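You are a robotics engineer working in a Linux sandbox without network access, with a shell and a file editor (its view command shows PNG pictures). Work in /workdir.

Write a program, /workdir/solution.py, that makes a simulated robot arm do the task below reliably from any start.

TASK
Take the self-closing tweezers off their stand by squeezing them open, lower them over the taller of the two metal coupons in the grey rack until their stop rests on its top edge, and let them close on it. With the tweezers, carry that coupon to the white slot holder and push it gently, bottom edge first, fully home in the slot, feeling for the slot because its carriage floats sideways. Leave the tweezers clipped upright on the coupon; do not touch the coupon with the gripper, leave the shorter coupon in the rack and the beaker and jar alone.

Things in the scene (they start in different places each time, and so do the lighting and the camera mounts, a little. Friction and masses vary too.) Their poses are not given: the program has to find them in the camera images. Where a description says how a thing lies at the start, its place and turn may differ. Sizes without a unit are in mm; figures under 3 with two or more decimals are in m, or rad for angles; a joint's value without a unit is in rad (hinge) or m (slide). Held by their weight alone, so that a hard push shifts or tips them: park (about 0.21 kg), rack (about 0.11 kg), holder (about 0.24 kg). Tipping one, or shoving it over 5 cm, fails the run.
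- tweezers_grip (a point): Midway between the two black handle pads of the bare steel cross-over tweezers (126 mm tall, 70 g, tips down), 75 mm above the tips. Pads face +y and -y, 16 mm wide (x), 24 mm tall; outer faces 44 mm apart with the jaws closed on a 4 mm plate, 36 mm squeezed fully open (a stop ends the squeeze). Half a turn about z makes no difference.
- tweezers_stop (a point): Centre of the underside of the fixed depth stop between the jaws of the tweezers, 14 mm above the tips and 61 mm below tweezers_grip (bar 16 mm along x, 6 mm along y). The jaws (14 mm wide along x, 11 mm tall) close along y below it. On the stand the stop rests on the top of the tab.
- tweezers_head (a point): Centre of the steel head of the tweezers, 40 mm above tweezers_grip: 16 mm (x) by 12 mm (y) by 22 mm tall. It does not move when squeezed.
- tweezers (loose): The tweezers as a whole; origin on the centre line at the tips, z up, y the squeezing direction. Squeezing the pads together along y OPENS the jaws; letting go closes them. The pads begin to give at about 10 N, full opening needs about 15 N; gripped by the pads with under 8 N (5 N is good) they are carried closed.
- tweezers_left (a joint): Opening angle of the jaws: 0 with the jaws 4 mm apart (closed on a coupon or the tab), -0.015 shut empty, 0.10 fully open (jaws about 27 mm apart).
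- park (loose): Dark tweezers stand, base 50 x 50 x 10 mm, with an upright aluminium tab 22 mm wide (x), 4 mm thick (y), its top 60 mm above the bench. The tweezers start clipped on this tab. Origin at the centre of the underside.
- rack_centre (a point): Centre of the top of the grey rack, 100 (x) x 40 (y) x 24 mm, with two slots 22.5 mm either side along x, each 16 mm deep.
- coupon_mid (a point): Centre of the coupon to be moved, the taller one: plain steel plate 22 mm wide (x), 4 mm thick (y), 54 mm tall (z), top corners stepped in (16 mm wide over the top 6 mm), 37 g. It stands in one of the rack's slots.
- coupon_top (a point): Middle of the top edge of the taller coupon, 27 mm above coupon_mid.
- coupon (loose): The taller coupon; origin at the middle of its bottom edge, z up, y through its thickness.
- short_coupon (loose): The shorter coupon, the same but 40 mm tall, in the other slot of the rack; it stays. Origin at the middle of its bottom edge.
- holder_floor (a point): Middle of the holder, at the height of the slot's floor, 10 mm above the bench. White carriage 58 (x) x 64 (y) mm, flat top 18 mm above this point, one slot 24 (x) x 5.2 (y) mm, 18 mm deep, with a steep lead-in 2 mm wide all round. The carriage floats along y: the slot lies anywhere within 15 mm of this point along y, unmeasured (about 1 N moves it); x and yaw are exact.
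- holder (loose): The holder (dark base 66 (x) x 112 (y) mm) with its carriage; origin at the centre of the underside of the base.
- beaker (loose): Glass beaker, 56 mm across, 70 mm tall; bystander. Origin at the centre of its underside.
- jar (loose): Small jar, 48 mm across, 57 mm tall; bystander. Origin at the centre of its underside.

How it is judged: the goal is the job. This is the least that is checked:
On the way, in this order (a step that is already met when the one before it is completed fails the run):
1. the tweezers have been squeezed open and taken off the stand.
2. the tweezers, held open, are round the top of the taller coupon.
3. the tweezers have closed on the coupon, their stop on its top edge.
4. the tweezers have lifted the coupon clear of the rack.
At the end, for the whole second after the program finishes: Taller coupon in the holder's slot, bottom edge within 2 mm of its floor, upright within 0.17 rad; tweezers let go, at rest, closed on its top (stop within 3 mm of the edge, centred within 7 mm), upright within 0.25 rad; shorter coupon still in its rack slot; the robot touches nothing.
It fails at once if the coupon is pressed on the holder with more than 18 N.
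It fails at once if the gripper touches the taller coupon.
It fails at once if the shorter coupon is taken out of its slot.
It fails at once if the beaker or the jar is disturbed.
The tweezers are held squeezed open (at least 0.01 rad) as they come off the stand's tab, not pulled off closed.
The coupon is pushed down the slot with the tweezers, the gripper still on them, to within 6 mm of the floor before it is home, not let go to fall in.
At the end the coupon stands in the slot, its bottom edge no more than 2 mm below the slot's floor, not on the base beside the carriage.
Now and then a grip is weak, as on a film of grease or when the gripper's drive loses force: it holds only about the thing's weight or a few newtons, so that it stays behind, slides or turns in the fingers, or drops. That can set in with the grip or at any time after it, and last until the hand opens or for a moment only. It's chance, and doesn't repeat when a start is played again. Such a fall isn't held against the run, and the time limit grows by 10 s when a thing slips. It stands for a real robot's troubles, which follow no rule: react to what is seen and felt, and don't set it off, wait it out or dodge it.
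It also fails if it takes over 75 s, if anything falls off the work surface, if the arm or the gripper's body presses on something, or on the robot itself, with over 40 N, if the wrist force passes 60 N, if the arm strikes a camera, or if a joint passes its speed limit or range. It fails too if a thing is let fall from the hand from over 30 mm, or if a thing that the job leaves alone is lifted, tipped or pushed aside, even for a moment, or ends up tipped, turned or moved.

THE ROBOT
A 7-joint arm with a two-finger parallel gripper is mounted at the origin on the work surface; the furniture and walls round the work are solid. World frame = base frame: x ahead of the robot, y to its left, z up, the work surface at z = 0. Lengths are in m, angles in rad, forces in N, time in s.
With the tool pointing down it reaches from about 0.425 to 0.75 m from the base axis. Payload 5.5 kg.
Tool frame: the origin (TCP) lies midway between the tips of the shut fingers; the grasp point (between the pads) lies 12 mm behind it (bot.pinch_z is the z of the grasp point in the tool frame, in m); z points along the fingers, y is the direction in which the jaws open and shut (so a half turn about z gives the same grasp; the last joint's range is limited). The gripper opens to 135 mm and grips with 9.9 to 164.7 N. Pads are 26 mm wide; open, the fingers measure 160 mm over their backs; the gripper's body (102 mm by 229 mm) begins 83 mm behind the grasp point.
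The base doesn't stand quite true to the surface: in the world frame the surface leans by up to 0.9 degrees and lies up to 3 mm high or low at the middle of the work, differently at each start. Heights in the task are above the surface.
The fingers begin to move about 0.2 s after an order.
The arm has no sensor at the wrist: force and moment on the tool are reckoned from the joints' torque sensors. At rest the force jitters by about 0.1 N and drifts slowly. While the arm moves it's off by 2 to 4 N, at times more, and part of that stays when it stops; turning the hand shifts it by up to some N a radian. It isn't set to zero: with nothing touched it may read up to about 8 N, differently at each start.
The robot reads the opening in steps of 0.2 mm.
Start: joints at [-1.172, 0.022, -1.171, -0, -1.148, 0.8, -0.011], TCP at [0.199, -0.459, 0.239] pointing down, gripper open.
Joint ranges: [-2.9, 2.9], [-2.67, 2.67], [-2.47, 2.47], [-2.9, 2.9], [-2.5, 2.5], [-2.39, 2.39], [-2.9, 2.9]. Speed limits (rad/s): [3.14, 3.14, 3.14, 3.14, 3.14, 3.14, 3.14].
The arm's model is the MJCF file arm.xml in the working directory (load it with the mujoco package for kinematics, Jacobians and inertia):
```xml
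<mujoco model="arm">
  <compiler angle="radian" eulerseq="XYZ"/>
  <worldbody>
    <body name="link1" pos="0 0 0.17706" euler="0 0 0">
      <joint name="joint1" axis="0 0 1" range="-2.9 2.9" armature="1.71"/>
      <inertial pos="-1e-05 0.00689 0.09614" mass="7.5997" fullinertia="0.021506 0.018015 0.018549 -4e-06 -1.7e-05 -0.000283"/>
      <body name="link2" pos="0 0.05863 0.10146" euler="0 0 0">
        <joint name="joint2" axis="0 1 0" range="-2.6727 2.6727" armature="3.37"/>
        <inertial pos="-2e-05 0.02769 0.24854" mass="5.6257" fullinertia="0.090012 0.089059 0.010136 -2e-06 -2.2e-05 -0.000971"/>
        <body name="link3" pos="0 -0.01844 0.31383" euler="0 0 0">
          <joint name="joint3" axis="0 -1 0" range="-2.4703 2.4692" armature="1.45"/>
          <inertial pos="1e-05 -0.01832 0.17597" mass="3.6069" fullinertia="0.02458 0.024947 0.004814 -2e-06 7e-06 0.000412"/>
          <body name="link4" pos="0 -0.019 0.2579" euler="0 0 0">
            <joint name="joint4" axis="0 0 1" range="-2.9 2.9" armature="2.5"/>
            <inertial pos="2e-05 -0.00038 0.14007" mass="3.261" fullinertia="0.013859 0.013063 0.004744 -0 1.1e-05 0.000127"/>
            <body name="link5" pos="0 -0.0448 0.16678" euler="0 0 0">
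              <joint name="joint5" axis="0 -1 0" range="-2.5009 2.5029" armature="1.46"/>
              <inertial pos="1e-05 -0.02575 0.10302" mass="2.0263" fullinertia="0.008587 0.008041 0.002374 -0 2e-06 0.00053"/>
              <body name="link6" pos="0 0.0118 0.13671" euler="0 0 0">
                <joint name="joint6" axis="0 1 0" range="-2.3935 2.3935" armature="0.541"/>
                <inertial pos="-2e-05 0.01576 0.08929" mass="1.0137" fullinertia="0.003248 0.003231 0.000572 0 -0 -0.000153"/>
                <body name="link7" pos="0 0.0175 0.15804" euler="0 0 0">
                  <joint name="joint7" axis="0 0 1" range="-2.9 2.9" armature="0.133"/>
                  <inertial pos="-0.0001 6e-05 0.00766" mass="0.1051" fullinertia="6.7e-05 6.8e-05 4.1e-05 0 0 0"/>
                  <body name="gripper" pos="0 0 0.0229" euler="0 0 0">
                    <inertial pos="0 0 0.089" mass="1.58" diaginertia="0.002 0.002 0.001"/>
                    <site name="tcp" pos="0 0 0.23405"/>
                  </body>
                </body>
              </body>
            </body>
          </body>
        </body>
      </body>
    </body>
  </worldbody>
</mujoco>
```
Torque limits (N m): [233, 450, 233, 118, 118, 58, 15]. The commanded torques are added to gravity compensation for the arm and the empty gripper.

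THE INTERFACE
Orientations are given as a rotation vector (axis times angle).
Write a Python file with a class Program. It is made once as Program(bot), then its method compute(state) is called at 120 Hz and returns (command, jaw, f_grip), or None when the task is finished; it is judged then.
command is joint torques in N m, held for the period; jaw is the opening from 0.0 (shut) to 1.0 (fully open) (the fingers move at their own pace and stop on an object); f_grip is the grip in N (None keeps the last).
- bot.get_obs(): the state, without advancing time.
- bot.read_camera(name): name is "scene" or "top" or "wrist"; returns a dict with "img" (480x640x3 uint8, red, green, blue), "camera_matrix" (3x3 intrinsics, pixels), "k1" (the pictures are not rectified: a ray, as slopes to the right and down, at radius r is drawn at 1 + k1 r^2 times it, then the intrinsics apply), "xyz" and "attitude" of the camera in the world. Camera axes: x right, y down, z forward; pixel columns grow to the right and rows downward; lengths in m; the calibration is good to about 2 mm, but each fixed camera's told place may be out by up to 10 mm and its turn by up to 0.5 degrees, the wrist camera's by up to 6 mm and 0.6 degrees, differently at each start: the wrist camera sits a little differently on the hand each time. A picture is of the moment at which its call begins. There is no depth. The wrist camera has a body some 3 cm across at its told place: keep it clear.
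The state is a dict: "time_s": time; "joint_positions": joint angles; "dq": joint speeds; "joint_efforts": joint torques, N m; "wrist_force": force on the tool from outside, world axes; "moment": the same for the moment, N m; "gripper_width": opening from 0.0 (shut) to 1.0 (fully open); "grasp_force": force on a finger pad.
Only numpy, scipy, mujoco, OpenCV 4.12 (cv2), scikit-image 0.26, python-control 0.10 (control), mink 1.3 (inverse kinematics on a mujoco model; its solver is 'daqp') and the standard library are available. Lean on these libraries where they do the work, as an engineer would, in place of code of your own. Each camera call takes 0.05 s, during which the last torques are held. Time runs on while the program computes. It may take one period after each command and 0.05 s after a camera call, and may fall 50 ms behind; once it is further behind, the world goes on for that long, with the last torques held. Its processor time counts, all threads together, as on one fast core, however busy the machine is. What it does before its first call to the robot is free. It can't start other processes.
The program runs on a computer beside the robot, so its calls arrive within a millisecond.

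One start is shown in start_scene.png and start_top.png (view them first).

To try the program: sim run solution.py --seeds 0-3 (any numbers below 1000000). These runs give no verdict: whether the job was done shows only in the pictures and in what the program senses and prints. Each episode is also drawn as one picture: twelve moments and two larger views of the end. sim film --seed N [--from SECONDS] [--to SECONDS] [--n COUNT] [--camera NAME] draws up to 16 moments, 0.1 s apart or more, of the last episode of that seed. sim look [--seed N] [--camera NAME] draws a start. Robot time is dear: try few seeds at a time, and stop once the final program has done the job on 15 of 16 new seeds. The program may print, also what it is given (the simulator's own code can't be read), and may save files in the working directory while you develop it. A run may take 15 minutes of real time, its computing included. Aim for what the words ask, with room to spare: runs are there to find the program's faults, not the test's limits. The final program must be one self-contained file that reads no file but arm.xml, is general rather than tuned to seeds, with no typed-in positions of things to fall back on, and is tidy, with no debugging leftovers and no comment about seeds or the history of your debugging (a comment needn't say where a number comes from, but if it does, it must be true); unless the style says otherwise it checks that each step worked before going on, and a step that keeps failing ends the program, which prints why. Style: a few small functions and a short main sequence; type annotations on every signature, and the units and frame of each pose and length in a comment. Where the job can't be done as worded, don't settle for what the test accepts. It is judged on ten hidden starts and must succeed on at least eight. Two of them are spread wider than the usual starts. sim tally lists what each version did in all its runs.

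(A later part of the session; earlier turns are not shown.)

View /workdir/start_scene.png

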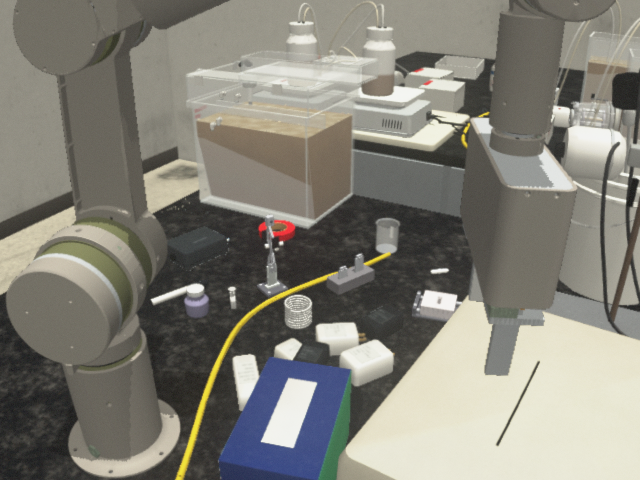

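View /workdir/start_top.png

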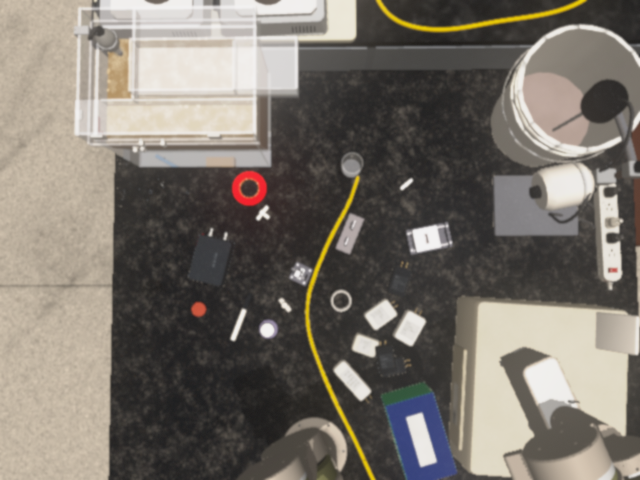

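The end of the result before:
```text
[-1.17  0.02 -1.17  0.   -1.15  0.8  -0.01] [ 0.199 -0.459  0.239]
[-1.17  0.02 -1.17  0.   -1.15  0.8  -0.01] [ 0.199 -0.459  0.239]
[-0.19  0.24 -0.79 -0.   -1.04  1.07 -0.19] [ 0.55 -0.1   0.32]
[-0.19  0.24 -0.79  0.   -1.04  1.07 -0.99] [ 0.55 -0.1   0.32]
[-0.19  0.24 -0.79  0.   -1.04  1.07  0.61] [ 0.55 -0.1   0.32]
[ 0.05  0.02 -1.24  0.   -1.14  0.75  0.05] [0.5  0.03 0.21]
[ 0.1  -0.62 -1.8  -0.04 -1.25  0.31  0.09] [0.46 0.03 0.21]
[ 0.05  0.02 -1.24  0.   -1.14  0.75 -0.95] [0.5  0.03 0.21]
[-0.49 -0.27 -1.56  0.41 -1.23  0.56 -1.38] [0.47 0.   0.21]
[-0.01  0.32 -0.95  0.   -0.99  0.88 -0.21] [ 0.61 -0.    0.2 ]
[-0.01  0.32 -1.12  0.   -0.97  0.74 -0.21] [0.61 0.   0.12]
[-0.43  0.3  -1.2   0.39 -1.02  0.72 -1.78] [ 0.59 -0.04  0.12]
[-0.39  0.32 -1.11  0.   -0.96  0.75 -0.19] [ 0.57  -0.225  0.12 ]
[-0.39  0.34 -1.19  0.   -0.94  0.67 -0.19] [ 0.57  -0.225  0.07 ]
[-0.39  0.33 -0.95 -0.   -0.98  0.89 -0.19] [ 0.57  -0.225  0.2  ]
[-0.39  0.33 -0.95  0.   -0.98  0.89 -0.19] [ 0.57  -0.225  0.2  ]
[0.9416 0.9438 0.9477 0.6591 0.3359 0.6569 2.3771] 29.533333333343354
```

```bash
cd /workdir; sim run dev/e1.py --seeds 0; cat > dev/mont.py <<'E'
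import pickle,sys,cv2,numpy as np
D=pickle.load(open(f'data/{sys.argv[1]}.pkl','rb'))
idx=eval(sys.argv[2]); I=[D['pics'][i]['img'][...,::-1] for i in idx]
n=3 if len(I)>4 else 2
while len(I)%n: I.append(I[0]*0)
cv2.imwrite(sys.argv[3],np.vstack([np.hstack(I[i:i+n]) for i in range(0,len(I),n)]))
E
python dev/mont.py e1 "range(2,8)" m.png;python dev/mont.py e1 "range(8,16)" m2.png
```

View /workdir/m.png

View /workdir/m2.png

```text
seed 0: ran (30.88 s, 0.09 s of it while the program computed)
  peaks (forces smoothed over 0.04 s; joint_speed as a share of its limit): {'wrist_N': 2.47, 'joint_speed': 0.76}
seed 0 drawn, picture: /workdir/pics/film_2_0.png
1 run
```

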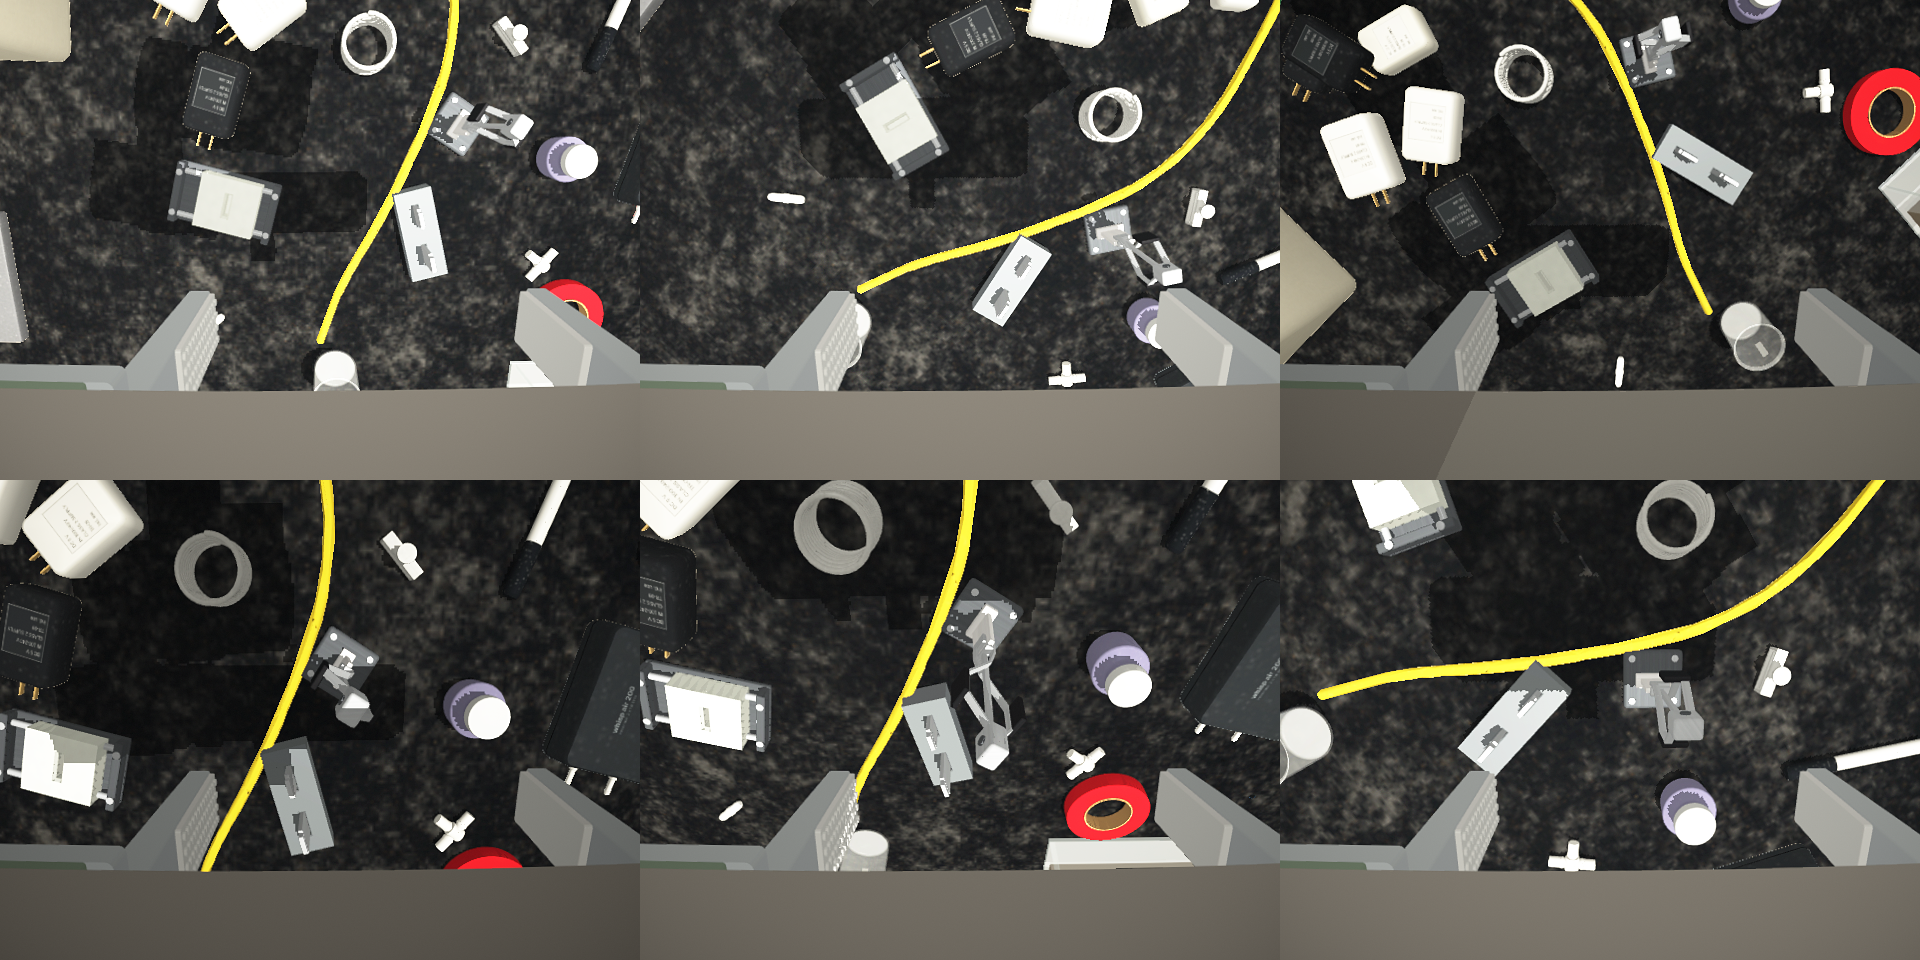

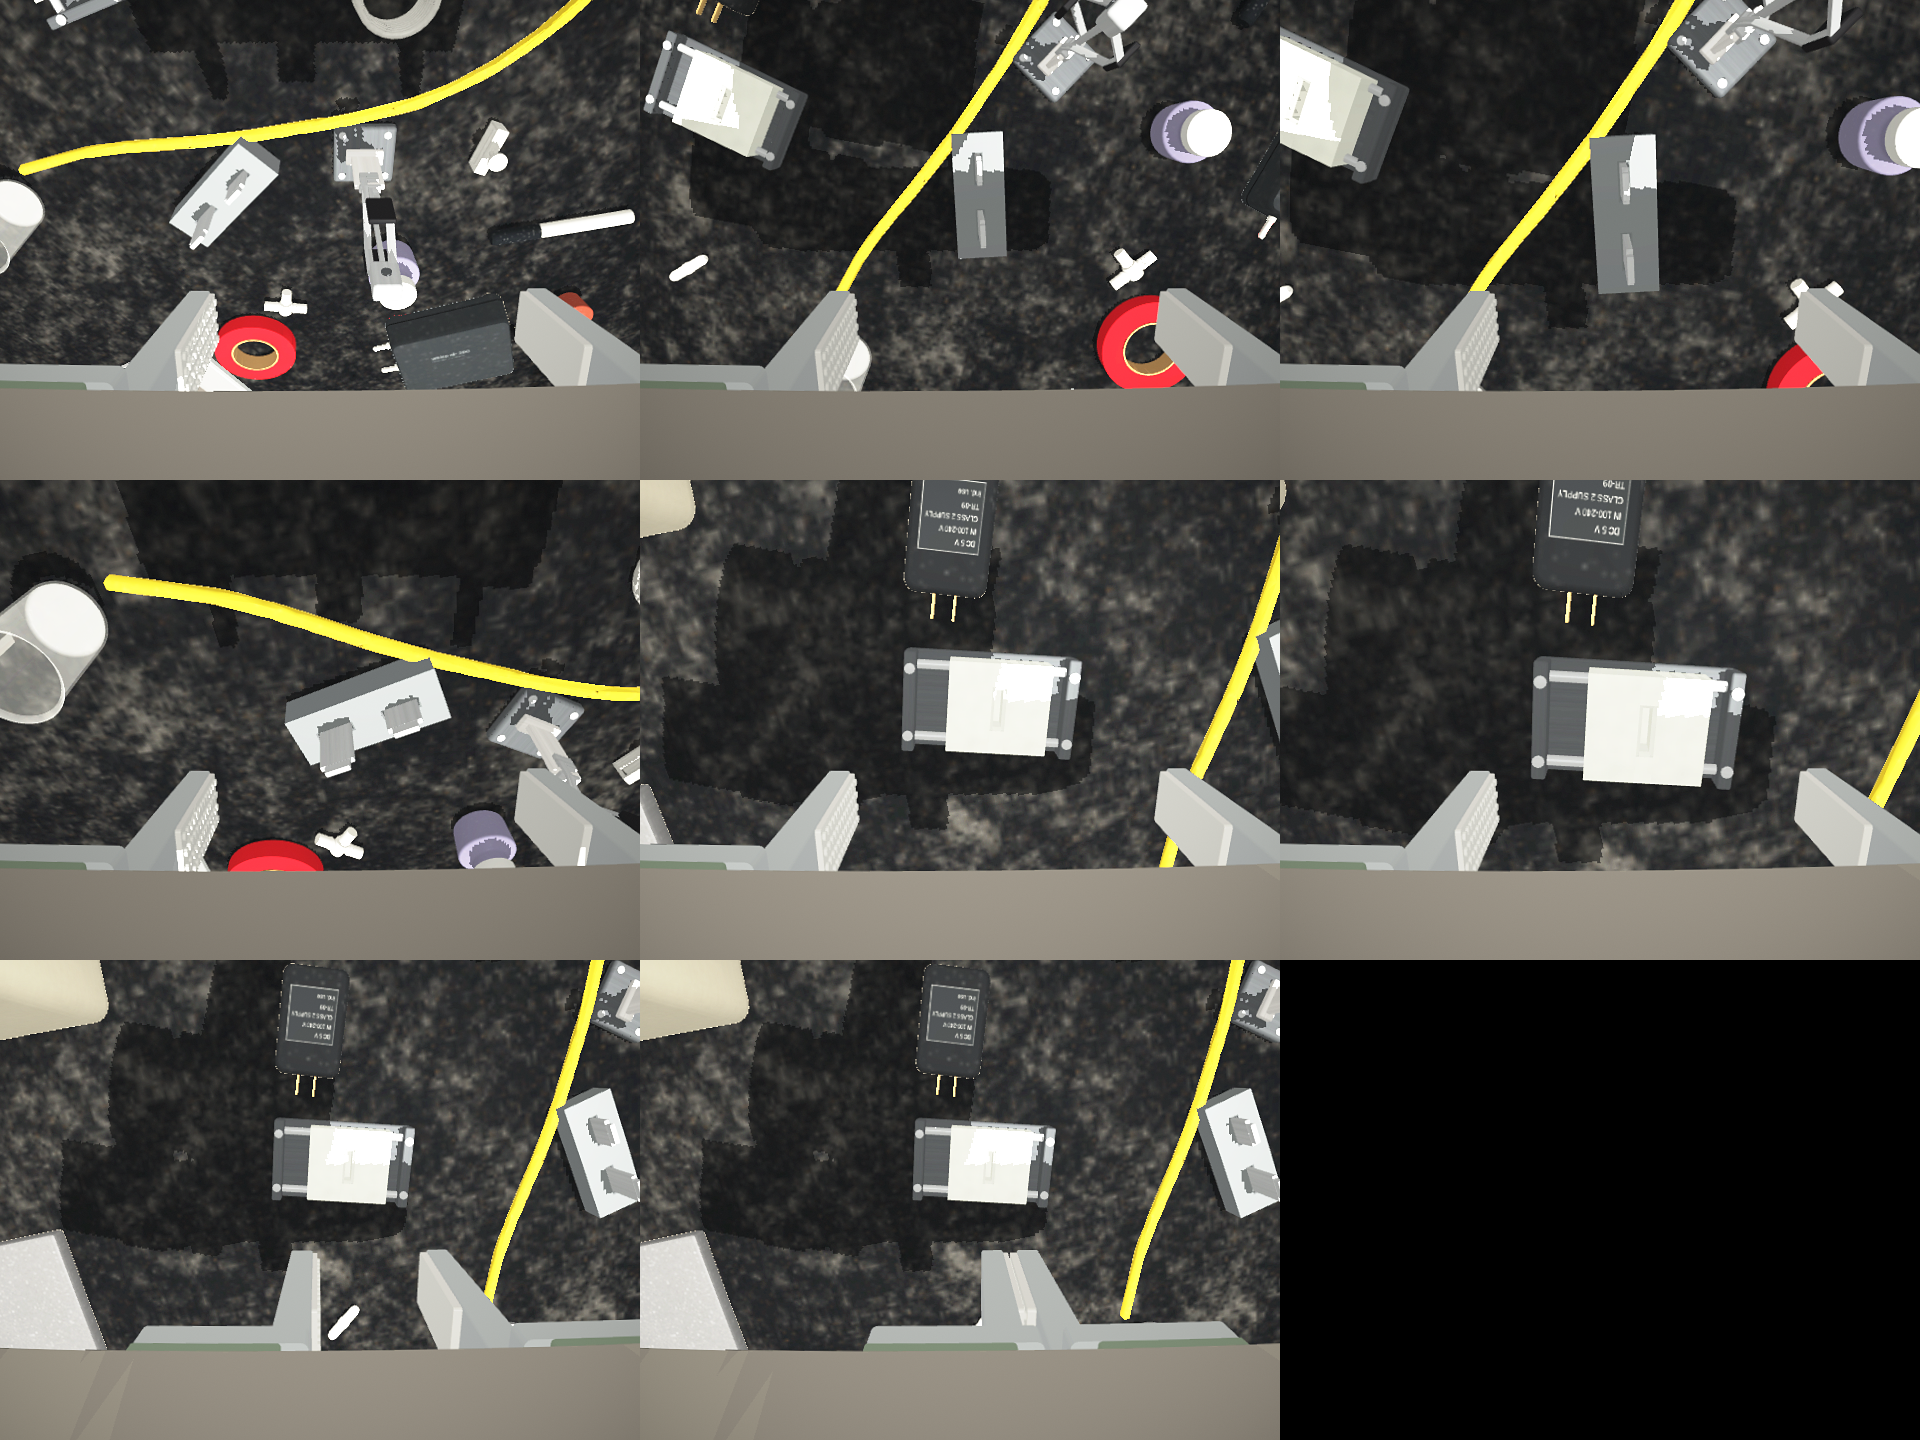

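```bash
cd /workdir; python - <<'E'
import pickle,cv2,numpy as np
D=pickle.load(open('data/e1.pkl','rb'));P=D['pics']
def crop(i,x,y,h=100,s=3): 
    im=cv2.copyMakeBorder(P[i]['img'][...,::-1],200,200,200,200,0); return cv2.resize(im[y-h+200:y+h+200,x-h+200:x+h+200],(600,600),interpolation=cv2.INTER_CUBIC)
cv2.imwrite('m.png',np.vstack([np.hstack([crop(6,345,195),crop(8,375,210),crop(7,380,215,60)]),np.hstack([crop(11,370,235),crop(13,360,240,120),crop(2,480,125,60)])]))
L=D['log'];np.set_printoptions(precision=2,suppress=True,linewidth=170)
for l in L[::24]: print(f"{l['time_s']:.2f}",(l['p']-l['pd'])*1e3,l['wrist_force'],l['moment'],round(l['gripper_width']*135,1),l['tau'])
try:
    import matplotlib; print('mpl')
except Exception as e: print(e)
E
```

View /workdir/m.png

```text
0.00 [0. 0. 0.] [ 1.92  1.53 -2.43] [ 0.27 -0.45 -0.07] 135.0 [ 0.09  0.03  0.05  0.02 -0.01 -0.03 -0.  ]
0.30 [-1.39 -2.1  -3.3 ] [-1.41 -1.26 -5.09] [-0.16  0.05  0.05] 135.0 [ 16.05 -10.3   25.77   1.86  -4.22   6.5    1.13]
0.50 [-0.76 -0.84  0.69] [ 1.49  1.17 -3.59] [ 0.2  -0.47 -0.01] 135.0 [10.96 40.62 15.43  2.06 -5.3   5.06  0.95]
0.70 [-0.29  0.15  0.71] [ 0.51  2.33 -3.42] [ 0.41 -0.32 -0.09] 135.0 [ 9.38 32.61  9.52  2.07 -5.88  3.79  0.85]
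0.90 [-0.21 -0.08  0.11] [ 0.53  2.39 -3.59] [ 0.45 -0.34 -0.13] 135.0 [14.56 28.58 15.26  2.67 -6.48  4.47  0.85]
1.10 [ 0.03 -0.28 -0.55] [-0.28  0.56 -3.57] [ 0.15 -0.18 -0.07] 135.0 [ 16.39 -28.85   8.88   2.77  -6.05   1.43  -0.68]
1.30 [-0.02 -0.3   3.47] [-2.12  0.63 -2.06] [ 0.2   0.14 -0.11] 135.0 [ 17.84 -34.   -19.22   3.62  -6.08  -5.29  -0.99]
1.50 [-0.39 -0.18  1.15] [-2.01  2.57 -3.32] [ 0.52  0.15 -0.18] 135.0 [ 17.6  -29.43 -15.2    4.    -5.35  -4.61  -0.97]
1.70 [-0.82  0.27  0.09] [-3.04 -0.85 -2.76] [ 0.02  0.39 -0.1 ] 135.0 [ 15.48  -9.76 -12.22   4.22  -1.11  -4.25  -0.99]
1.90 [-3.32  1.65 -3.55] [-2.45 -1.84 -4.17] [-0.17  0.35 -0.08] 135.0 [12.65 40.63 22.7   4.02  6.96  6.52 -1.03]
2.10 [-0.38  0.46 -1.67] [-4.45 -0.36 -3.78] [ 0.09  0.67 -0.17] 135.0 [ 9.64 36.09 17.84  3.4   5.91  5.3  -1.03]
2.30 [ 0.16  0.52 -0.39] [-4.52  1.39 -3.43] [ 0.31  0.73 -0.23] 135.0 [ 8.   32.55 16.89  3.23  5.21  5.12 -0.95]
2.50 [ 0.22  0.47 -0.07] [-3.65 -0.59 -5.06] [ 0.09  0.57 -0.17] 135.0 [ 8.04 29.16 15.84  2.86  4.71  4.82 -0.87]
2.70 [0.23 0.31 0.04] [-4.87 -0.85 -4.43] [-0.02  0.81 -0.22] 135.0 [ 9.3  29.87 14.88  2.86  4.85  4.63 -0.87]
2.90 [0.17 0.17 0.05] [-5.06 -1.28 -4.02] [-0.04  0.84 -0.24] 135.0 [10.83 31.06 15.09  3.04  5.36  4.6  -0.89]
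3.10 [0.17 0.14 0.07] [-4.95 -1.06 -4.11] [-0.02  0.81 -0.22] 135.0 [10.23 29.   14.63  2.83  5.17  4.47 -0.87]
3.30 [0.19 0.19 0.07] [-4.9  -1.17 -4.16] [-0.03  0.79 -0.21] 135.0 [ 9.34 27.54 13.84  2.56  5.05  4.36 -0.84]
3.50 [0.16 0.17 0.04] [-4.97 -1.1  -4.03] [-0.03  0.81 -0.21] 135.0 [ 8.8  25.55 13.39  2.41  4.96  4.2  -0.81]
3.70 [0.13 0.17 0.05] [-5.08 -1.11 -4.13] [-0.02  0.81 -0.22] 135.0 [ 7.96 24.06 12.67  2.15  4.82  4.03 -0.78]
3.90 [0.13 0.17 0.03] [-5.03 -1.33 -4.18] [-0.03  0.82 -0.22] 135.0 [ 7.27 22.34 12.07  1.96  4.61  3.9  -0.77]
4.10 [0.18 0.18 0.06] [-5.15 -1.19 -4.09] [-0.01  0.84 -0.23] 135.0 [ 6.59 20.93 11.34  1.7   4.39  3.8  -0.74]
4.30 [0.14 0.22 0.03] [-5.03 -1.08 -4.05] [-0.02  0.82 -0.22] 135.0 [ 5.65 18.91 10.87  1.37  4.34  3.64 -0.7 ]
4.55 [0.11 0.19 0.06] [-5.04 -1.08 -4.04] [-0.02  0.82 -0.23] 135.0 [ 4.92 17.78 10.06  1.28  4.2   3.43 -0.68]
4.75 [0.17 0.2  0.06] [-4.87 -1.66 -4.08] [-0.06  0.79 -0.23] 135.0 [ 4.33 16.04  9.41  0.84  3.94  3.36 -1.38]
4.95 [0.18 0.19 0.11] [-5.38 -1.18 -4.78] [-0.01  0.91 -0.26] 135.0 [ 3.57 14.79  8.59  0.8   3.88  3.26 -1.59]
5.15 [0.17 0.2  0.04] [-7.53 -3.16 -2.69] [-0.44  1.24 -0.36] 135.0 [ 2.84 12.46  8.31  0.45  3.71  3.15 -1.47]
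5.35 [0.16 0.14 0.06] [-6.25 -3.12 -2.18] [-0.47  1.13 -0.34] 135.0 [ 2.42 10.84  7.56  0.26  3.51  2.98 -1.14]
5.55 [0.16 0.19 0.03] [-5.44 -3.54 -2.93] [-0.49  1.01 -0.3 ] 135.0 [ 1.47  9.27  7.12  0.11  3.39  2.86 -0.78]
5.75 [0.16 0.18 0.06] [-4.63 -5.46 -3.  ] [-0.84  0.86 -0.31] 135.0 [ 0.78  7.58  6.41 -0.15  3.23  2.67 -0.71]
5.95 [0.15 0.14 0.07] [-5.33 -4.65 -3.73] [-0.67  1.   -0.34] 135.0 [ 0.24  6.1   5.74 -0.25  3.04  2.58 -0.79]
6.15 [0.17 0.2  0.07] [-5.26 -4.61 -3.81] [-0.66  1.01 -0.33] 135.0 [-0.81  4.63  4.93 -0.61  2.88  2.44 -0.65]
6.40 [0.17 0.15 0.07] [-5.5  -4.83 -3.65] [-0.69  1.02 -0.31] 135.0 [-1.43  2.55  4.44 -0.89  2.72  2.28  1.81]
6.60 [0.17 0.15 0.05] [-5.59 -5.26 -2.7 ] [-0.79  1.01 -0.3 ] 135.0 [-2.03  1.05  3.79 -1.03  2.62  2.16  2.17]
6.80 [0.16 0.17 0.06] [-7.06 -1.4  -4.31] [-0.04  1.23 -0.32] 135.0 [-2.89 -0.44  3.08 -1.38  2.44  2.02  2.2 ]
7.00 [0.15 0.19 0.05] [-5.01 -0.46 -4.55] [ 0.09  0.78 -0.2 ] 135.0 [-3.62 -2.22  2.54 -1.55  2.31  1.86  1.66]
7.20 [0.14 0.2  0.03] [-1.91  3.17 -3.81] [ 0.65  0.18 -0.19] 135.0 [-4.26 -4.08  2.04 -1.72  2.13  1.76  0.92]
7.40 [0.15 0.22 0.06] [-1.08  0.6  -3.14] [ 0.17  0.05 -0.06] 135.0 [-5.17 -5.51  1.35 -1.94  2.02  1.61  0.44]
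7.60 [0.16 0.18 0.06] [ 0.39  2.19 -3.29] [ 0.45 -0.21 -0.08] 135.0 [-5.68 -7.02  0.58 -2.2   1.85  1.48  0.79]
7.80 [0.16 0.18 0.05] [ 0.58  2.39 -3.42] [ 0.47 -0.22 -0.09] 135.0 [-6.47 -8.94  0.11 -2.44  1.63  1.36  0.5 ]
8.05 [0.18 0.15 0.09] [ 0.61  2.45 -3.44] [ 0.47 -0.23 -0.1 ] 135.0 [ -5.51 -12.44  -2.42  -2.36   0.81   0.8    0.01]
8.25 [ 1.03 -3.37  2.12] [-1.39 -1.29 -1.21] [-0.05  0.19 -0.09] 135.0 [ 17.52 -40.15 -21.58   0.74  -7.77  -6.    -1.34]
8.45 [ 0.37 -1.17  0.72] [-0.61  1.61 -1.33] [ 0.38  0.02 -0.12] 135.0 [ 14.26 -37.16 -20.38   0.08  -6.19  -5.65  -1.4 ]
8.65 [-0.26 -0.2  -0.03] [-2.26 -0.7  -1.98] [ 0.07  0.36 -0.11] 135.0 [ 12.26 -33.85 -18.49  -0.18  -5.25  -5.28  -1.23]
8.85 [-0.44  0.01 -0.34] [-3.69  0.42 -2.55] [ 0.13  0.56 -0.15] 135.0 [  9.94 -31.92 -15.37  -0.74  -4.84  -4.85  -0.98]
9.05 [-0.32  0.1  -0.4 ] [-5.43 -0.53 -4.55] [ 0.07  0.84 -0.22] 135.0 [  8.61 -30.96 -13.51  -1.16  -5.    -4.51  -0.77]
9.25 [-0.15  0.13 -0.23] [-4.62 -0.97 -1.66] [-0.13  0.78 -0.19] 135.0 [ 10.05 -30.59 -14.63  -1.    -5.35  -4.53  -0.83]
9.45 [-0.12  0.12 -0.2 ] [-4.3  -1.   -1.16] [-0.14  0.74 -0.19] 135.0 [ 11.06 -30.01 -14.43  -1.1   -5.33  -4.44  -0.81]
9.70 [-0.13  0.08 -0.21] [-4.29 -1.28 -1.08] [-0.19  0.74 -0.18] 135.0 [ 10.7  -28.74 -13.11  -1.2   -5.19  -4.23  -0.7 ]
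9.90 [0.29 0.05 0.28] [-3.79 -1.28 -0.54] [-0.24  0.69 -0.17] 135.0 [ 13.08 -43.37 -19.34  -2.67  -6.41  -5.54  -0.5 ]
10.10 [0.14 1.37 0.19] [-1.78  1.04 -0.84] [ 0.2   0.48 -0.1 ] 135.0 [ 11.66 -47.93 -21.25  -9.73  -6.5   -6.07   0.4 ]
10.30 [-0.07  0.38 -0.12] [-1.77 -0.11 -2.97] [ 0.13  0.65 -0.09] 135.0 [ 11.78 -44.01 -20.92  -8.39  -5.98  -5.84   0.94]
10.50 [-0.24 -0.15 -0.44] [-3.65 -0.15 -4.08] [ 0.16  1.26 -0.18] 135.0 [ 11.46 -34.74 -18.53  -8.44  -5.27  -5.39   0.93]
10.70 [-0.16 -0.23 -0.46] [-2.53  0.38 -3.62] [ 0.23  1.23 -0.1 ] 135.0 [ 10.96 -25.01 -15.21  -8.07  -4.81  -4.8    0.92]
10.90 [-0.12 -0.2  -0.28] [-3.14  0.54 -4.57] [ 0.27  1.45 -0.11] 135.0 [ 10.79 -21.36 -14.06  -7.66  -4.76  -4.58   0.9 ]
11.10 [-0.07 -0.13 -0.19] [-2.86  0.15 -6.1 ] [ 0.31  1.51 -0.12] 135.0 [ 11.39 -25.32 -14.43  -7.8   -5.5   -4.63   0.92]
11.30 [-0.07 -0.11 -0.19] [-3.11  0.26 -6.24] [ 0.31  1.57 -0.12] 135.0 [ 11.51 -21.29 -12.35  -7.63  -5.38  -4.28   0.9 ]
11.55 [-0.18 -0.13 -0.2 ] [-3.05  0.45 -6.32] [ 0.35  1.57 -0.12] 135.0 [ 1.71  4.67 -4.18  0.74 -3.21 -2.48 -1.38]
11.75 [-1.77  0.43 -3.05] [-5.27 -1.22 -5.25] [ 0.    1.74 -0.27] 135.0 [-15.48  46.03  22.82  11.3    8.05   6.32  -1.85]
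11.95 [-0.7   0.02 -1.05] [-4.23 -1.93 -5.04] [-0.18  1.48 -0.25] 135.0 [-9.12 45.93 20.82  6.3   6.14  6.26 -1.62]
12.15 [-0.09 -0.21 -0.42] [-4.17 -3.41 -4.79] [-0.5   1.23 -0.29] 135.0 [ 0.15 39.   18.93 -0.22  5.38  5.86 -1.27]
12.35 [ 0.03 -0.38 -0.24] [-6.4  -3.75 -2.29] [-0.65  1.35 -0.36] 135.0 [13.11 29.35 16.22 -9.39  4.72  5.03 -0.91]
12.55 [-0.04  0.18 -0.18] [-4.84 -4.45 -2.64] [-0.75  0.96 -0.32] 135.0 [ 9.64 24.41 14.51 -7.21  4.61  4.38 -0.66]
12.75 [0.07 0.04 0.05] [-5.71 -4.72 -3.23] [-0.7   1.06 -0.34] 135.0 [11.28 29.24 15.13 -7.86  5.3   4.5  -0.83]
12.95 [0.04 0.03 0.  ] [-4.94 -4.74 -3.49] [-0.74  0.92 -0.34] 135.0 [11.07 25.65 14.43 -7.88  5.33  4.14 -0.71]
13.20 [ 0.04  0.05 -0.02] [-4.71 -4.74 -3.29] [-0.73  0.91 -0.33] 135.0 [ 9.77 19.43 13.08 -7.17  5.16  3.67 -0.57]
13.40 [1.46 0.42 1.  ] [-7.23 -3.19 -3.4 ] [-0.53  1.4  -0.39] 135.0 [-19.93 -49.42 -20.13  13.74  -5.43  -6.28  -1.12]
13.60 [ 2.38 -0.17  2.06] [-3.   -4.94 -2.78] [-0.96  0.7  -0.29] 135.0 [-17.06 -38.45 -19.59  13.01  -6.18  -5.29  -1.26]
13.80 [0.29 0.06 0.28] [-3.02 -4.26 -2.84] [-1.    0.82 -0.24] 135.0 [-15.53 -33.32 -18.43  12.13  -5.74  -4.94  -1.26]
14.00 [ 0.05  0.19 -0.07] [-2.06 -3.1  -4.38] [-1.04  0.9  -0.17] 135.0 [-10.81 -29.28 -16.42   9.01  -5.4   -4.65  -1.05]
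14.20 [ 0.08  0.2  -0.04] [-4.75 -4.85 -5.03] [-1.45  1.46 -0.23] 135.0 [ -7.27 -28.73 -14.52   6.26  -5.02  -4.67  -0.81]
14.40 [0.07 0.22 0.04] [-3.76 -5.43 -4.79] [-1.58  1.32 -0.27] 135.0 [ -8.67 -28.8  -14.97   6.52  -5.24  -4.71  -0.81]
14.60 [0.02 0.19 0.05] [-3.83 -5.23 -4.82] [-1.6   1.34 -0.29] 135.0 [-10.41 -28.1  -14.95   6.57  -5.28  -4.63  -0.83]
14.85 [0.05 0.2  0.02] [-3.82 -5.47 -5.  ] [-1.6   1.34 -0.27] 135.0 [ -9.47 -26.88 -14.01   4.88  -5.28  -4.45  -0.73]
15.05 [-1.74  0.25  0.09] [-4.81 -6.75 -3.34] [-1.73  1.38 -0.3 ] 135.0 [ 21.01  -1.3    1.4  -13.55   5.1   -5.39   1.76]
15.25 [-4.08  1.12 -1.49] [-6.75 -4.82 -5.33] [-1.4   1.73 -0.18] 135.0 [ 19.02  44.34  21.55 -14.16   7.55  -2.77   1.97]
15.45 [ 2.39 -0.07 -0.22] [-6.54 -1.92 -3.76] [-0.68  1.63 -0.13] 135.0 [ 13.71  48.23  21.23 -11.82   6.89   6.5    1.74]
15.65 [ 0.78  0.57 -0.38] [-6.31 -3.23 -4.44] [-0.57  1.45 -0.28] 135.0 [ 8.87 43.4  20.37 -7.81  5.59  6.27  1.19]
15.85 [ 0.14  0.43 -0.48] [-6.69 -1.47 -2.99] [-0.24  1.31 -0.34] 135.0 [ 8.34 29.96 16.89 -6.49  4.33  5.2   0.78]
16.05 [ 0.15  0.23 -0.2 ] [-5.57 -1.4  -2.99] [-0.12  1.01 -0.31] 135.0 [ 9.58 22.98 13.99 -6.69  3.84  4.21  0.64]
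16.25 [0.17 0.1  0.05] [-6.03 -0.78 -3.29] [-0.01  1.03 -0.29] 135.0 [10.17 30.21 15.   -7.39  5.34  4.41  0.8 ]
16.45 [0.16 0.09 0.05] [-6.41 -0.79 -3.42] [ 0.    1.1  -0.31] 135.0 [ 8.43 25.09 13.37 -6.47  5.13  3.84  0.6 ]
16.70 [0.16 0.09 0.2 ] [-6.36 -0.65 -3.41] [ 0.03  1.09 -0.3 ] 135.0 [ 6.78 21.48  8.23 -5.53  4.72  2.61  0.41]
16.90 [-0.31  0.1   4.51] [-4.23 -2.21 -1.46] [-0.27  0.73 -0.2 ] 135.0 [  5.18  28.   -21.43  -3.85   4.06  -6.07   0.22]
17.10 [0.04 0.11 0.55] [-3.82 -1.51 -3.19] [-0.14  0.68 -0.2 ] 135.0 [  3.97  -4.77 -17.22  -3.45   6.26  -5.1    0.02]
17.30 [ 0.51  0.08 -1.66] [-4.69 -0.44 -2.58] [ 0.02  0.77 -0.23] 135.0 [  2.91 -36.83 -16.32  -2.84   5.6   -4.88  -0.16]
17.50 [ 0.15  0.1  -0.82] [-5.08 -3.26 -4.09] [-0.39  0.85 -0.22] 135.0 [  1.09 -33.39 -15.28  -1.96   5.58  -4.7   -0.36]
17.70 [-0.05  0.09 -0.27] [-5.66  0.14 -3.06] [ 0.12  0.96 -0.28] 135.0 [ -1.06 -33.98 -14.44  -1.08   5.46  -4.51  -0.54]
17.90 [-0.05  0.12 -0.07] [-5.82  0.85 -2.56] [ 0.25  1.   -0.27] 135.0 [ -2.94 -32.37 -15.53  -0.2    5.47  -4.65  -0.73]
18.10 [-0.02  0.06 -0.03] [-5.32  0.6  -2.26] [ 0.2   0.93 -0.27] 135.0 [ -4.61 -31.4  -15.42   0.89   5.47  -4.56  -0.93]
18.35 [-0.    0.08 -0.04] [-5.38  0.55 -2.47] [ 0.2   0.92 -0.26] 135.0 [ -6.82 -31.64 -15.19   2.03   5.23  -4.54  -1.21]
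18.55 [ 1.23 -0.6   0.15] [-5.12  0.4  -2.44] [ 0.1   0.92 -0.27] 135.0 [-17.03 -41.16 -19.16  12.01  -1.74  -5.48  -1.9 ]
18.75 [ 2.31 -0.51  0.25] [-4.43 -1.13 -3.93] [-0.22  0.97 -0.22] 135.0 [-18.72 -35.33 -18.31  13.93  -6.1   -5.02  -2.31]
18.95 [ 0.4  -0.22 -0.04] [-4.22 -3.61 -4.87] [-0.95  1.07 -0.23] 135.0 [-14.6  -23.51 -14.44  11.92  -5.26  -3.99  -1.99]
19.15 [ 2.43 -0.94  2.26] [-2.95 -5.62 -3.07] [-1.44  0.97 -0.25] 135.0 [-7.91 46.93  7.96  7.51 -5.03  6.63 -1.16]
19.35 [-1.56  0.82 -1.93] [-4.75 -6.77 -6.99] [-2.    1.28 -0.17] 135.0 [-6.84 30.09 17.17  6.27 -5.6   4.61 -0.58]
19.55 [-0.19  0.2  -0.29] [-1.81 -4.35 -4.31] [-1.58  0.64 -0.13] 135.0 [-8.89 28.89 14.84  7.14 -5.54  4.44 -0.59]
19.75 [0.11 0.09 0.05] [-1.89 -3.9  -3.69] [-1.52  0.61 -0.12] 135.0 [-10.39  32.04  15.98   6.88  -5.37   4.71  -0.65]
19.95 [0.13 0.08 0.08] [-1.99 -3.98 -3.57] [-1.53  0.62 -0.13] 135.0 [-9.57 31.02 15.79  5.74 -5.43  4.73 -0.37]
20.20 [0.31 2.1  0.06] [-2.35 -3.88 -4.66] [-1.6   0.77 -0.1 ] 135.0 [-13.92 -12.11   9.99 -11.35  -5.22   0.4    1.76]
20.40 [1.97 1.31 2.74] [-3.14 -4.35 -3.04] [-1.51  0.88 -0.14] 135.0 [-11.09 -39.65 -19.93 -13.16  -3.82  -5.38   2.21]
20.60 [-2.38  0.24  0.82] [-4.78 -2.5  -3.28] [-0.95  1.19 -0.09] 135.0 [ 12.24 -26.69 -13.37 -13.32   7.69  -4.43   2.21]
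20.80 [-3.54 -0.8  -2.68] [-8.33 -1.03 -6.28] [-0.31  1.66 -0.19] 135.0 [11.6  44.59 25.27 -9.38  5.99  5.26  1.52]
21.00 [-0.4  -0.63  0.28] [-4.05  1.72 -3.12] [ 0.39  0.74 -0.17] 135.0 [10.68 35.18 16.34 -5.57  5.02  5.06  0.72]
21.20 [ 0.   -0.34  0.06] [-4.4   1.3  -1.95] [ 0.31  0.76 -0.24] 135.0 [11.74 27.43 14.35 -5.44  4.8   4.34  0.45]
21.40 [ 0.06 -0.22  0.01] [-4.39  3.31 -2.88] [ 0.65  0.7  -0.26] 135.0 [10.99 32.41 16.03 -7.19  5.36  4.67  0.73]
21.60 [ 0.07 -0.19 -0.03] [-4.29  3.25 -3.24] [ 0.71  0.69 -0.25] 135.0 [10.1  30.99 15.45 -6.1   5.31  4.69  0.43]
21.85 [ 0.11 -0.24  0.16] [-4.25  3.46 -3.28] [ 0.74  0.68 -0.27] 135.0 [ 9.32 31.65 12.65 -4.87  5.21  4.31  0.13]
22.05 [-0.2  -0.1   2.47] [-4.76  2.86 -2.09] [ 0.55  0.75 -0.24] 135.0 [ 8.81 33.67 -8.87 -3.3   6.54 -1.42 -0.17]
22.25 [-0.11 -0.11  2.92] [-5.03  0.89 -2.54] [ 0.28  0.79 -0.24] 135.0 [  8.06  32.45 -17.29  -2.     5.49  -4.93  -0.48]
22.45 [-0.19 -0.06  0.84] [-2.74  0.84 -1.22] [ 0.18  0.45 -0.15] 135.0 [  7.04  34.36 -16.44  -0.96   5.43  -4.75  -0.78]
22.65 [-0.14 -0.11 -0.02] [-3.51 -0.27 -3.44] [ 0.1   0.51 -0.13] 135.0 [  6.31  31.97 -15.43   0.38   5.48  -4.68  -1.07]
22.85 [-0.06 -0.13 -0.01] [-3.83  1.91 -1.93] [ 0.37  0.66 -0.23] 135.0 [  5.44  32.07 -15.17   1.4    5.44  -4.58  -0.9 ]
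23.05 [-0.05 -0.18 -0.01] [-3.68 -0.15 -1.29] [ 0.02  0.6  -0.15] 135.0 [  4.85  32.74 -15.89   2.63   5.36  -4.69  -0.91]
23.25 [-0.07 -0.15  0.01] [-3.55 -0.1  -1.42] [ 0.02  0.6  -0.16] 135.0 [  3.77  33.01 -15.83   3.78   5.38  -4.64  -0.89]
23.50 [-0.05 -0.16 -0.03] [-3.49 -0.11 -1.4 ] [ 0.03  0.59 -0.16] 135.0 [  3.15  31.54 -14.56   4.91   5.27  -4.43  -0.87]
23.70 [ 1.56 -0.78 -7.33] [-4.4   0.67 -5.38] [ 0.23  0.67 -0.2 ] 135.0 [  2.9  -29.43  26.63   4.5   -3.71   6.8   -0.86]
23.90 [ 2.6  -1.26 -3.74] [-3.83  1.77 -5.8 ] [ 0.5   0.58 -0.21] 135.0 [  2.31 -32.71  19.19   5.96  -5.52   5.54  -0.84]
24.10 [ 0.47 -0.36 -0.28] [-3.07  2.16 -2.34] [ 0.45  0.48 -0.17] 135.0 [  1.4  -25.53  13.88   7.16  -5.42   4.91  -0.82]
24.30 [-0.54  0.06  1.44] [-4.65 -0.32 -3.57] [ 0.13  0.71 -0.19] 135.0 [ 0.15  0.77 10.69  8.67 -5.8   4.13 -0.8 ]
24.50 [-0.79  0.16  1.58] [-4.39 -0.46 -2.77] [ 0.04  0.7  -0.18] 135.0 [-1.1  18.03 15.09  9.92 -5.43  4.54 -0.79]
24.70 [-0.58  0.75  1.55] [-4.76  0.7  -2.6 ] [ 0.22  0.77 -0.23] 134.2 [-3.05 39.26 14.45  7.96 -5.17  4.17 -0.78]
24.90 [-0.08  0.52  0.22] [-5.01  0.8  -2.89] [ 0.24  0.82 -0.24] 100.0 [-4.17 32.44 15.82  6.93 -5.37  4.33 -0.75]
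25.10 [ 0.19  0.43 -0.  ] [-4.52  0.5  -3.32] [ 0.23  0.7  -0.22] 59.7 [-5.54 32.78 15.72  5.88 -5.43  4.33 -0.74]
25.30 [0.28 0.43 0.04] [-4.55  0.66 -3.44] [ 0.25  0.74 -0.21] 44.8 [-6.8  33.14 15.59  4.85 -5.6   4.4  -0.73]
25.50 [0.29 0.44 0.01] [-4.43  0.74 -3.33] [ 0.23  0.7  -0.2 ] 44.5 [-8.14 32.88 15.74  3.9  -5.74  4.46 -0.71]
25.70 [0.28 0.37 0.03] [-4.41  0.47 -3.13] [ 0.21  0.69 -0.2 ] 44.5 [-9.26 33.04 15.58  3.14 -5.92  4.51 -0.68]
25.90 [0.26 0.42 0.05] [-4.43  0.66 -3.13] [ 0.23  0.69 -0.2 ] 44.5 [-10.6   33.27  15.58   2.01  -6.01   4.56  -0.67]
26.15 [ 0.22  0.39 -0.01] [-4.44  0.43 -3.05] [ 0.22  0.69 -0.2 ] 44.5 [-11.79  33.13  15.65   1.06  -6.09   4.59  -0.67]
26.35 [ 0.23  0.43 -0.01] [-4.36  0.46 -3.1 ] [ 0.19  0.69 -0.21] 29.0 [-13.33  33.11  15.68   0.    -6.24   4.61  -0.65]
26.55 [0.31 0.39 0.02] [-4.45  0.26 -3.26] [ 0.2   0.72 -0.2 ] 1.2 [-14.35  33.33  15.39  -0.93  -6.46   4.72  -0.62]
26.75 [-0.01 -0.21 -0.  ] [-4.51  0.36 -3.98] [ 0.2  0.7 -0.2] 0.5 [-10.8   33.13  15.6   -1.21  -6.6    4.72  -0.61]
26.95 [ 0.01 -0.2   0.01] [-4.67  0.1  -3.97] [ 0.19  0.72 -0.21] 0.5 [-9.09 33.51 15.41 -1.75 -6.74  4.78 -0.59]
27.20 [-0.45 -0.01  0.25] [-4.28  0.63 -3.57] [ 0.27  0.66 -0.2 ] 0.5 [-7.34 35.08 12.53 -2.27 -5.34  3.95 -0.58]
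27.40 [-0.51  0.03  1.44] [-3.38  1.9  -3.47] [ 0.45  0.49 -0.16] 0.5 [-5.47 32.19  2.23 -2.67 -4.82  0.79 -0.57]
27.60 [-0.68  0.13  3.33] [-4.69  2.45 -1.34] [ 0.51  0.71 -0.23] 0.5 [ -3.32  31.95 -18.94  -2.98  -4.46  -5.58  -0.55]
27.80 [-0.05 -0.19  0.36] [-5.38 -0.31 -1.84] [-0.01  0.89 -0.22] 0.5 [ -0.91   7.97 -15.88  -3.61  -3.21  -4.73  -0.54]
28.00 [-0.01 -0.2  -1.36] [-4.95  0.46 -2.07] [ 0.15  0.81 -0.22] 0.5 [  1.4  -17.65 -15.79  -4.57  -1.57  -4.78  -0.52]
28.20 [-0.11 -0.12 -1.66] [-4.07  0.67 -4.27] [ 0.26  0.6  -0.18] 0.5 [  3.44 -36.14 -15.83  -5.27   0.79  -4.81  -0.5 ]
28.40 [-0.89  0.19 -0.5 ] [-2.21  0.93 -1.61] [ 0.21  0.34 -0.11] 0.5 [  5.12 -32.24 -16.05  -5.8    3.84  -4.69  -0.48]
28.60 [-1.13  0.28 -0.21] [-2.65  0.85 -3.33] [ 0.24  0.38 -0.1 ] 0.5 [  6.79 -32.86 -15.74  -6.46   6.29  -4.75  -0.48]
28.80 [-0.21 -0.09 -0.05] [-2.42  2.49 -2.41] [ 0.52  0.38 -0.17] 0.5 [  8.57 -32.65 -15.93  -7.07   5.43  -4.62  -0.45]
29.00 [-0.06 -0.16 -0.01] [-3.01  2.19 -2.35] [ 0.46  0.5  -0.18] 0.5 [ 10.39 -32.7  -15.82  -7.62   5.56  -4.67  -0.44]
29.20 [-0.07 -0.18 -0.03] [-3.15  1.98 -2.23] [ 0.43  0.5  -0.17] 0.5 [ 12.09 -32.68 -15.71  -8.21   5.47  -4.65  -0.42]
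29.40 [-0.04 -0.16  0.  ] [-3.12  1.96 -2.44] [ 0.44  0.5  -0.19] 0.5 [ 13.76 -32.35 -15.73  -8.82   5.43  -4.6   -0.41]
mpl
```

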